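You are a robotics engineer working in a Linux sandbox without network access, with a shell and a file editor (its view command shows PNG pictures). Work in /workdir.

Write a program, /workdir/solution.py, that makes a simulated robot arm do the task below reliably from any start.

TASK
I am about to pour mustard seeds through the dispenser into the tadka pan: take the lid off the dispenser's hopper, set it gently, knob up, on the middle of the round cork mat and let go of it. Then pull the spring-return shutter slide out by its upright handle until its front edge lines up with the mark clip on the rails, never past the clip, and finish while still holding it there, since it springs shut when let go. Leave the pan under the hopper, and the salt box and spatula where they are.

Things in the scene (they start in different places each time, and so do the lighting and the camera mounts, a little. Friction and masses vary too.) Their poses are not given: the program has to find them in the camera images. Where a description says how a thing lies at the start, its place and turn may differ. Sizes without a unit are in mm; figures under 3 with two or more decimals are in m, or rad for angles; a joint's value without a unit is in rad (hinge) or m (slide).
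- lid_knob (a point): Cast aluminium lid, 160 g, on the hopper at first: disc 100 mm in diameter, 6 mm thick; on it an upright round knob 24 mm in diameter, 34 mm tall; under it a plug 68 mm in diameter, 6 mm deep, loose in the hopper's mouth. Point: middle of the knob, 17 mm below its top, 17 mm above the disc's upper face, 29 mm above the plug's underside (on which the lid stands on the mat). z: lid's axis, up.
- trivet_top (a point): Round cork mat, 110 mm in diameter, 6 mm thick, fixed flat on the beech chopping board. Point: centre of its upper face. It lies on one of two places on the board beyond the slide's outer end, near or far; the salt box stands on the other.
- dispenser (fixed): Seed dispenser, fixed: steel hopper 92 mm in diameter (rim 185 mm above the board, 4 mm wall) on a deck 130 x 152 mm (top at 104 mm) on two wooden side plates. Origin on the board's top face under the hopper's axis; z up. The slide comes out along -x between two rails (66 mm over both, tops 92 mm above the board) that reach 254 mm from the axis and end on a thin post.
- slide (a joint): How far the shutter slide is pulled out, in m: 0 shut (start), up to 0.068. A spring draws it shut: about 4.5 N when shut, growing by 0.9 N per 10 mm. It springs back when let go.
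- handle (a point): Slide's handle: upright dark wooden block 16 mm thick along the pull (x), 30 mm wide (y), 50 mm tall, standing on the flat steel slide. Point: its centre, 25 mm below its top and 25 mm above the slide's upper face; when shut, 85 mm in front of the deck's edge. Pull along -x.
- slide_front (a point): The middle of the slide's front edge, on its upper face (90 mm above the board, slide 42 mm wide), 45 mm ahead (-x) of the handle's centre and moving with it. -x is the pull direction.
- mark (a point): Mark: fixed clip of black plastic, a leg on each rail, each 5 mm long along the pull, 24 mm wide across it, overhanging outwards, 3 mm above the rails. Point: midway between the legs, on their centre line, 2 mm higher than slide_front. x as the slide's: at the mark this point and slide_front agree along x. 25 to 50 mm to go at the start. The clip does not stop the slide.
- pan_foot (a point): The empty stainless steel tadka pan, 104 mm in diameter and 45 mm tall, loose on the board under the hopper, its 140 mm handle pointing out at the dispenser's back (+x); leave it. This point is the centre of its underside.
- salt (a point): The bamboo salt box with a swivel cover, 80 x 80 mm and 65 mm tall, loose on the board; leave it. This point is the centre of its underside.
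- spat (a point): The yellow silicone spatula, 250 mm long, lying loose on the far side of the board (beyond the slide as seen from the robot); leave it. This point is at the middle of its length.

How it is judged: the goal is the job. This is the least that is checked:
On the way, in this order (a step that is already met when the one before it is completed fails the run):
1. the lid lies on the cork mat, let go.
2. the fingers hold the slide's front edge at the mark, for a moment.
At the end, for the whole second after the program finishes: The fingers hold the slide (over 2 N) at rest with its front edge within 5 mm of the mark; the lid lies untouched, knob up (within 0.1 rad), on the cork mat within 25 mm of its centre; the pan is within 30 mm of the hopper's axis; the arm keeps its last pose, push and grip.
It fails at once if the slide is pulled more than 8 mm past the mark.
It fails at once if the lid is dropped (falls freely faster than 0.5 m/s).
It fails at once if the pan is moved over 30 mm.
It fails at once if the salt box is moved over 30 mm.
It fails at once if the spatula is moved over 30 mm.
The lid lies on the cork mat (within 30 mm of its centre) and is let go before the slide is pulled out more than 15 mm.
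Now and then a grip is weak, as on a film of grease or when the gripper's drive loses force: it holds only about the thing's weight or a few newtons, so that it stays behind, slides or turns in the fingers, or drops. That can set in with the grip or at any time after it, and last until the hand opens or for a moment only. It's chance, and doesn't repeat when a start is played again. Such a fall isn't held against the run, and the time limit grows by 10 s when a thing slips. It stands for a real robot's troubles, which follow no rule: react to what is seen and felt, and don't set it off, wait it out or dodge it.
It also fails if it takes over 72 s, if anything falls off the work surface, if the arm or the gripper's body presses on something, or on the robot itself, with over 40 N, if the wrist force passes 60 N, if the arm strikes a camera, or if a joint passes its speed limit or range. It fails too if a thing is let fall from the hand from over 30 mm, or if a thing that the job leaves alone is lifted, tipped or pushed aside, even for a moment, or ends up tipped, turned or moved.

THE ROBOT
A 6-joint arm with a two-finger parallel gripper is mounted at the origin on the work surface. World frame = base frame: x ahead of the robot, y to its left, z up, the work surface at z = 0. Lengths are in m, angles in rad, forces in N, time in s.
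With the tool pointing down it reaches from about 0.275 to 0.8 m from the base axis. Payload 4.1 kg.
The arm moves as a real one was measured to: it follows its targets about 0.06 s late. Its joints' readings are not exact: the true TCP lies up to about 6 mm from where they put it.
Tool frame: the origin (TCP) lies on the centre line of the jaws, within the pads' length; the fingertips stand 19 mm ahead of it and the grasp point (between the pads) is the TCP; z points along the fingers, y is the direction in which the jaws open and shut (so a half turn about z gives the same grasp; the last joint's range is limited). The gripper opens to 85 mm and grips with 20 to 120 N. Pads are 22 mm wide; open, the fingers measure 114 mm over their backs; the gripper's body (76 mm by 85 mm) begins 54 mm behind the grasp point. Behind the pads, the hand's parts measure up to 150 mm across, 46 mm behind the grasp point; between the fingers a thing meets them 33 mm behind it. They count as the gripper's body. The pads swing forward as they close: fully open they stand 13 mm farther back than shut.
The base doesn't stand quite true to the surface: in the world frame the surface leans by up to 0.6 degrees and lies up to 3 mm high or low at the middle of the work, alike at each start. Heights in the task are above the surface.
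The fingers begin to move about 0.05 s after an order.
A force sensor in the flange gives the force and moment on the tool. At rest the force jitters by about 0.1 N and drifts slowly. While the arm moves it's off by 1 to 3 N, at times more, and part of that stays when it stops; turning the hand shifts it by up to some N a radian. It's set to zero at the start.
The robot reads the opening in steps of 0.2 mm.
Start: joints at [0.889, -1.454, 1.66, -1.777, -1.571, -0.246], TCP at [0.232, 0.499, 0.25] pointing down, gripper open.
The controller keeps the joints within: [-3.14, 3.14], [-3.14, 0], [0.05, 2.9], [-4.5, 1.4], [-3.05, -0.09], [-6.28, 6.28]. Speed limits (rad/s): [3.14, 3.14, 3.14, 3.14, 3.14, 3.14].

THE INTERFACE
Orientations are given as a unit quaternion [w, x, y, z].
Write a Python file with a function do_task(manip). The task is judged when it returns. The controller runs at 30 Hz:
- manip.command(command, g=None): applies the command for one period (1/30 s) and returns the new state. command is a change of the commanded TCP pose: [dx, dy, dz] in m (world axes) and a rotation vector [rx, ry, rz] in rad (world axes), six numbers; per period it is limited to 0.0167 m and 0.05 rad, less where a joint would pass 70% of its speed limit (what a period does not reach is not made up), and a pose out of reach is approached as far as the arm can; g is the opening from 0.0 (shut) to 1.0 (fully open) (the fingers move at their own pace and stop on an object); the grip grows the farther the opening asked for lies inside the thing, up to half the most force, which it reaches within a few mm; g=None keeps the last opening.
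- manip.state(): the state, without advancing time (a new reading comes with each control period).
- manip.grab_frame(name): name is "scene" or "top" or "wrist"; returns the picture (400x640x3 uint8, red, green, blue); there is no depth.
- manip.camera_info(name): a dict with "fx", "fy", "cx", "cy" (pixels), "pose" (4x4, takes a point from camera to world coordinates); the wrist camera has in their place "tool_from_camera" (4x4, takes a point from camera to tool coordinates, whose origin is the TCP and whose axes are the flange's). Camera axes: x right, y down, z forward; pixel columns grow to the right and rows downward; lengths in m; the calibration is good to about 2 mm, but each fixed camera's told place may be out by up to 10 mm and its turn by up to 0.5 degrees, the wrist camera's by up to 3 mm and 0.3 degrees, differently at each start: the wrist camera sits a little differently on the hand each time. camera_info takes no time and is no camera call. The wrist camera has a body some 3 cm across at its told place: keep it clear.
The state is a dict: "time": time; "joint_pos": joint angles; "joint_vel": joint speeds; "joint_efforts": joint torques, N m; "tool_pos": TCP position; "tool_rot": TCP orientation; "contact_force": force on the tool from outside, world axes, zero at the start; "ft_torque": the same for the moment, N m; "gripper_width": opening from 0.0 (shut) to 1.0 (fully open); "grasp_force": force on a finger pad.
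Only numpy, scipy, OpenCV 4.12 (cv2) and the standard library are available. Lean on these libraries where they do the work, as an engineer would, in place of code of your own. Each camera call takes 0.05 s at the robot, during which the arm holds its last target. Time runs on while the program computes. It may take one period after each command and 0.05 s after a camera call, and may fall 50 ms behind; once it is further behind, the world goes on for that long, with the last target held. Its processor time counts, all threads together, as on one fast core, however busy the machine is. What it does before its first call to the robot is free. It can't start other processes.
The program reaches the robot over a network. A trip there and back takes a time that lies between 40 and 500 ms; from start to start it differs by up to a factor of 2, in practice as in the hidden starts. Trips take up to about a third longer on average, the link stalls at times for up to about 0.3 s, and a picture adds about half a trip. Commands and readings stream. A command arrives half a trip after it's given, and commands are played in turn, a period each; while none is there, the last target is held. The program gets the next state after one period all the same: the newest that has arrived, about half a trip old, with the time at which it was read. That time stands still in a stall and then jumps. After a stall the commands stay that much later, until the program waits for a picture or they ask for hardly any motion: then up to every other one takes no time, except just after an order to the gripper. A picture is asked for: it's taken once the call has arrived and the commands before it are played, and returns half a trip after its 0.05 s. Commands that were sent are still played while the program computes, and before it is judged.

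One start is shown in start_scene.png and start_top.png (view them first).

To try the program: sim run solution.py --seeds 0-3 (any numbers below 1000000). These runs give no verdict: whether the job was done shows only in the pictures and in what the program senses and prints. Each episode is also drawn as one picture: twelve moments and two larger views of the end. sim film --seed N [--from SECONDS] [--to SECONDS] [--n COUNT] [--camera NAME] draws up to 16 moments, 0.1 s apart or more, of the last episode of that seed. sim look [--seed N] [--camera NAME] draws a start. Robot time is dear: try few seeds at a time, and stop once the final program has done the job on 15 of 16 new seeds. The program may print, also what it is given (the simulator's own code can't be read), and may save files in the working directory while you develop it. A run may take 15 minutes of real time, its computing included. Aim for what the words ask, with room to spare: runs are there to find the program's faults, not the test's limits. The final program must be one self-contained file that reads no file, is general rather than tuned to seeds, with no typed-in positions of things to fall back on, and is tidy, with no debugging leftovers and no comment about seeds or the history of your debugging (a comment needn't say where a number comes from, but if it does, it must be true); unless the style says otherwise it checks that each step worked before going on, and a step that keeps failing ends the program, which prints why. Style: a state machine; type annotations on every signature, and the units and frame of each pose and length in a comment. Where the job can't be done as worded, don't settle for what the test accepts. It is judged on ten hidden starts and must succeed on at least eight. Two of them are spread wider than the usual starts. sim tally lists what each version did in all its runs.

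View /workdir/start_scene.png

View /workdir/start_top.png

```bash
cd /workdir; ls -la; sim --help; sim run --help; sim look --help; sim film --help; python3 --version; nproc
```

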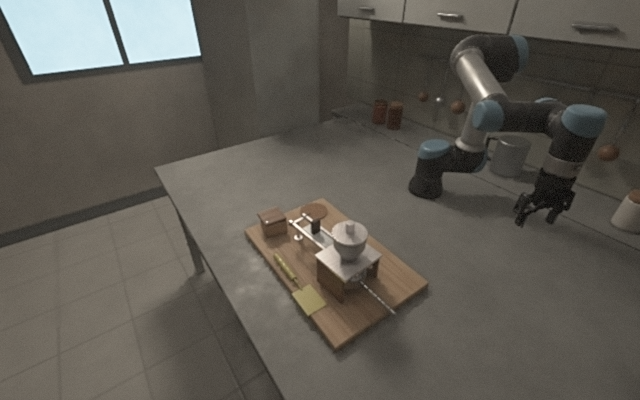

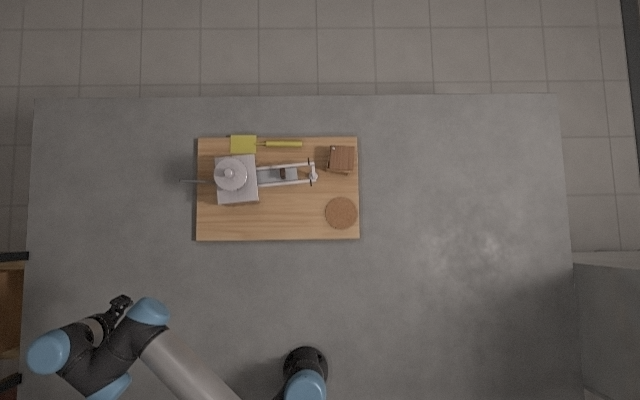

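```text
total 624
drwxr-xr-x  3 agent agent   4096 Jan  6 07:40 .
drwxr-xr-x 23 root  root    4096 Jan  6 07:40 ..
drwxr-xr-x  2 agent agent   4096 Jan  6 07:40 pics
-rw-r--r--  1 agent agent 331145 Jan  1  1970 start_scene.png
-rw-r--r--  1 agent agent 291258 Jan  1  1970 start_top.png
usage: sim [-h] {run,look,film,tally} ...

positional arguments:
  {run,look,film,tally}

options:
  -h, --help            show this help message and exit
usage: sim run [-h] [--seeds SEEDS] [--film] program

positional arguments:
  program

options:
  -h, --help     show this help message and exit
  --seeds SEEDS
  --film
usage: sim look [-h] [--seed SEED] [--camera CAMERA]

options:
  -h, --help       show this help message and exit
  --seed SEED
  --camera CAMERA
usage: sim film [-h] [--seed SEED] [--from START] [--to STOP] [--n N]
                [--camera CAMERA]

options:
  -h, --help       show this help message and exit
  --seed SEED
  --from START
  --to STOP
  --n N
  --camera CAMERA
Python 3.13.15
4
```

```bash
cd /workdir; ls pics; sim look --seed 1 --camera top; sim look --seed 1 --camera wrist; sim look --seed 2; sim tally; ls pics; python3 -c "import cv2,scipy,numpy;print(cv2.__version__,scipy.__version__,numpy.__version__)"; python3 -c "import matplotlib"
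```

```text
picture: /workdir/pics/look_1.png
picture: /workdir/pics/look_2.png
picture: /workdir/pics/look_3.png
no runs yet
look_1.png
look_2.png
look_3.png
4.12.0 1.16.1 2.3.5
Traceback (most recent call last):
  File "<string>", line 1, in <module>
    import matplotlib
ModuleNotFoundError: No module named 'matplotlib'
```

View /workdir/pics/look_1.png

View /workdir/pics/look_2.png

View /workdir/pics/look_3.png

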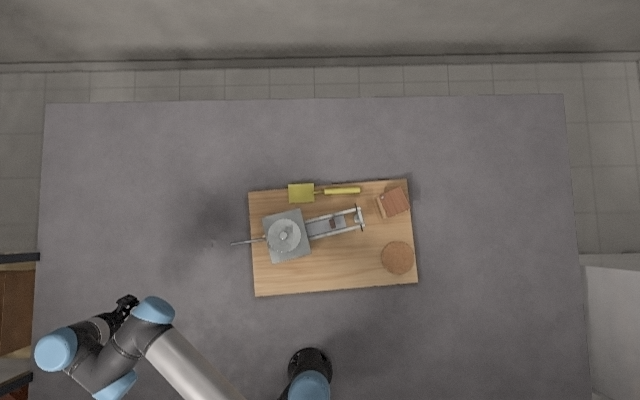

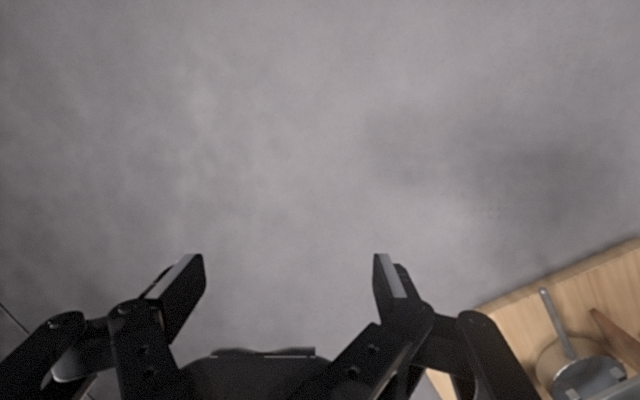

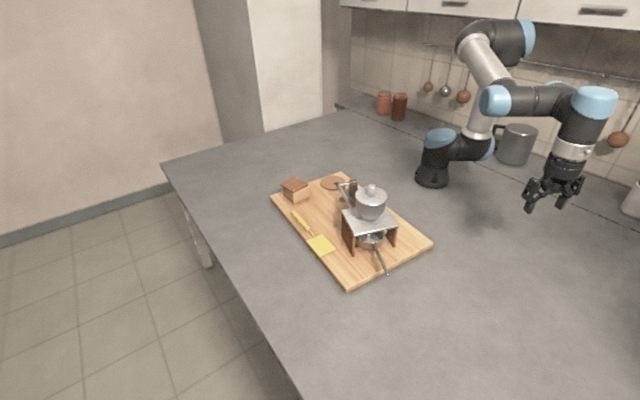

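```bash
cd /workdir; mkdir -p dev/looks; for s in $(seq 0 39); do f=$(sim look --seed $s --camera top | awk '{print $2}'); mv $f dev/looks/top_$s.png; done
python3 - <<'E'
import cv2,numpy as np
ims=[cv2.imread(f'/workdir/dev/looks/top_{s}.png') for s in range(40)]
print(ims[0].shape)
for k in range(2):
    c=[i[90:340,140:500] for i in ims[k*20:k*20+20]]
    cv2.imwrite(f'/workdir/dev/m{k}.png',np.vstack([np.hstack(c[r*5:r*5+5]) for r in range(4)]))
E
cat > dev/probe0.py <<'E'
import numpy as np, time
def do_task(manip):
    np.set_printoptions(precision=4,suppress=True)
    for n in ("scene","top","wrist"): print(n,manip.camera_info(n))
    print(manip.state())
    for i in range(3):
        im=manip.grab_frame("top"); print(manip.state()["time"])
    for i in range(20):
        s=manip.command([0,0,0.003 if i<8 else 0,0,0,0]); print(round(s["time"],3),s["tool_pos"],s["contact_force"])
E
sim run dev/probe0.py --seeds 0
```

```text
(400, 640, 3)
seed 0: ran (2.7 s)
  peaks (forces smoothed over 0.04 s; joint_speed as a share of its limit): {'wrist_N': 1.32, 'joint_speed': 0.07}
  printed:
    scene {'fx': 316.0269278150998, 'fy': 316.0269278150998, 'cx': 319.99310093320537, 'cy': 191.8596272228577, 'pose': array([[-0.8177,  0.3302, -0.4715,  1.0707],
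           [ 0.5756,  0.4807, -0.6615,  0.6938],
           [ 0.0082, -0.8123, -0.5831,  0.788 ],
           [ 0.    ,  0.    ,  0.    ,  1.    ]])}
    top {'fx': 374.2104845129948, 'fy': 374.2104845129948, 'cx': 316.43646081600133, 'cy': 194.9670221826832, 'pose': array([[-0.0102, -0.9953,  0.0964,  0.4686],
           [-0.9999,  0.0094, -0.0085, -0.0297],
           [ 0.0076, -0.0965, -0.9953,  1.3002],
           [ 0.    ,  0.    ,  0.    ,  1.    ]])}
    wrist {'fx': 288.55770562739247, 'fy': 288.55770562739247, 'cx': 324.0249257890928, 'cy': 196.8478611686504, 'tool_from_camera': array([[ 0.001 , -0.9517, -0.3071,  0.0776],
           [ 1.    ,  0.0011, -0.0002,  0.0173],
           [ 0.0006, -0.3071,  0.9517, -0.1239],
           [ 0.    ,  0.    ,  0.    ,  1.    ]])}
    {'time': 0.0, 'joint_pos': array([ 0.8889, -1.4535,  1.66  , -1.7773, -1.5708, -0.2462]), 'joint_vel': array([ 0.0016, -0.001 , -0.003 , -0.0015, -0.0029, -0.0004]), 'joint_efforts': array([  0.0198, -27.768 , -22.6991,  -2.5319,   0.0052,   0.0019]), 'tool_pos': array([0.2322, 0.4986, 0.2503]), 'tool_rot': array([ 0.    ,  0.8432,  0.5375, -0.    ]), 'contact_force': array([0., 0., 0.]), 'ft_torque': array([-0.0001, -0.0013,  0.0008]), 'grasp_force': 0.0, 'gripper_width': 1.0001405152224825}
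    0.1667
    0.375
    0.5917
    0.65 [0.2321 0.4986 0.2503] [-0.0332  0.0092  0.1102]
    0.683 [0.2321 0.4986 0.2503] [-0.0176 -0.1298  0.086 ]
    0.717 [0.2321 0.4986 0.2503] [0.0124 0.0778 0.0578]
    0.717 [0.2321 0.4986 0.2503] [0.0124 0.0778 0.0578]
    0.775 [0.232  0.4984 0.251 ] [-0.6879  0.0717 -1.7975]
    0.8 [0.232  0.4984 0.2526] [-0.4655  0.2869 -1.4535]
    0.833 [0.2321 0.4985 0.255 ] [-0.6889 -0.1467  1.9899]
    0.875 [0.2321 0.4986 0.2572] [-0.1019  0.07   -1.4832]
    0.9 [0.2321 0.4985 0.2588] [-0.3507 -0.1696 -1.3098]
    0.933 [0.2321 0.4985 0.2616] [-0.1895 -0.1306 -1.4146]
    0.983 [0.2322 0.4986 0.2662] [-0.3104 -0.0955 -0.7875]
    1.0 [0.2322 0.4986 0.2677] [ 0.1006  0.2813 -0.8228]
    1.033 [0.2322 0.4986 0.2708] [0.1356 0.5458 0.2396]
    1.058 [0.2322 0.4987 0.2728] [-0.2586  0.3599  1.4323]
    1.108 [0.2323 0.4988 0.2746] [0.0105 0.1201 0.3973]
    1.15 [0.2322 0.4987 0.2746] [ 0.0017  0.0132 -0.4632]
    1.183 [0.2322 0.4986 0.2745] [ 0.0216 -0.106  -0.4569]
    1.217 [0.2322 0.4986 0.2744] [ 0.0822  0.1513 -0.5168]
    1.225 [0.2322 0.4986 0.2744] [ 0.1163 -0.0388 -0.2609]
    1.258 [0.2322 0.4986 0.2743] [ 0.0597  0.0093 -0.3373]
seed 0 drawn, picture: /workdir/pics/film_1_0.png
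1 run
```

View /workdir/dev/m0.png

View /workdir/dev/m1.png

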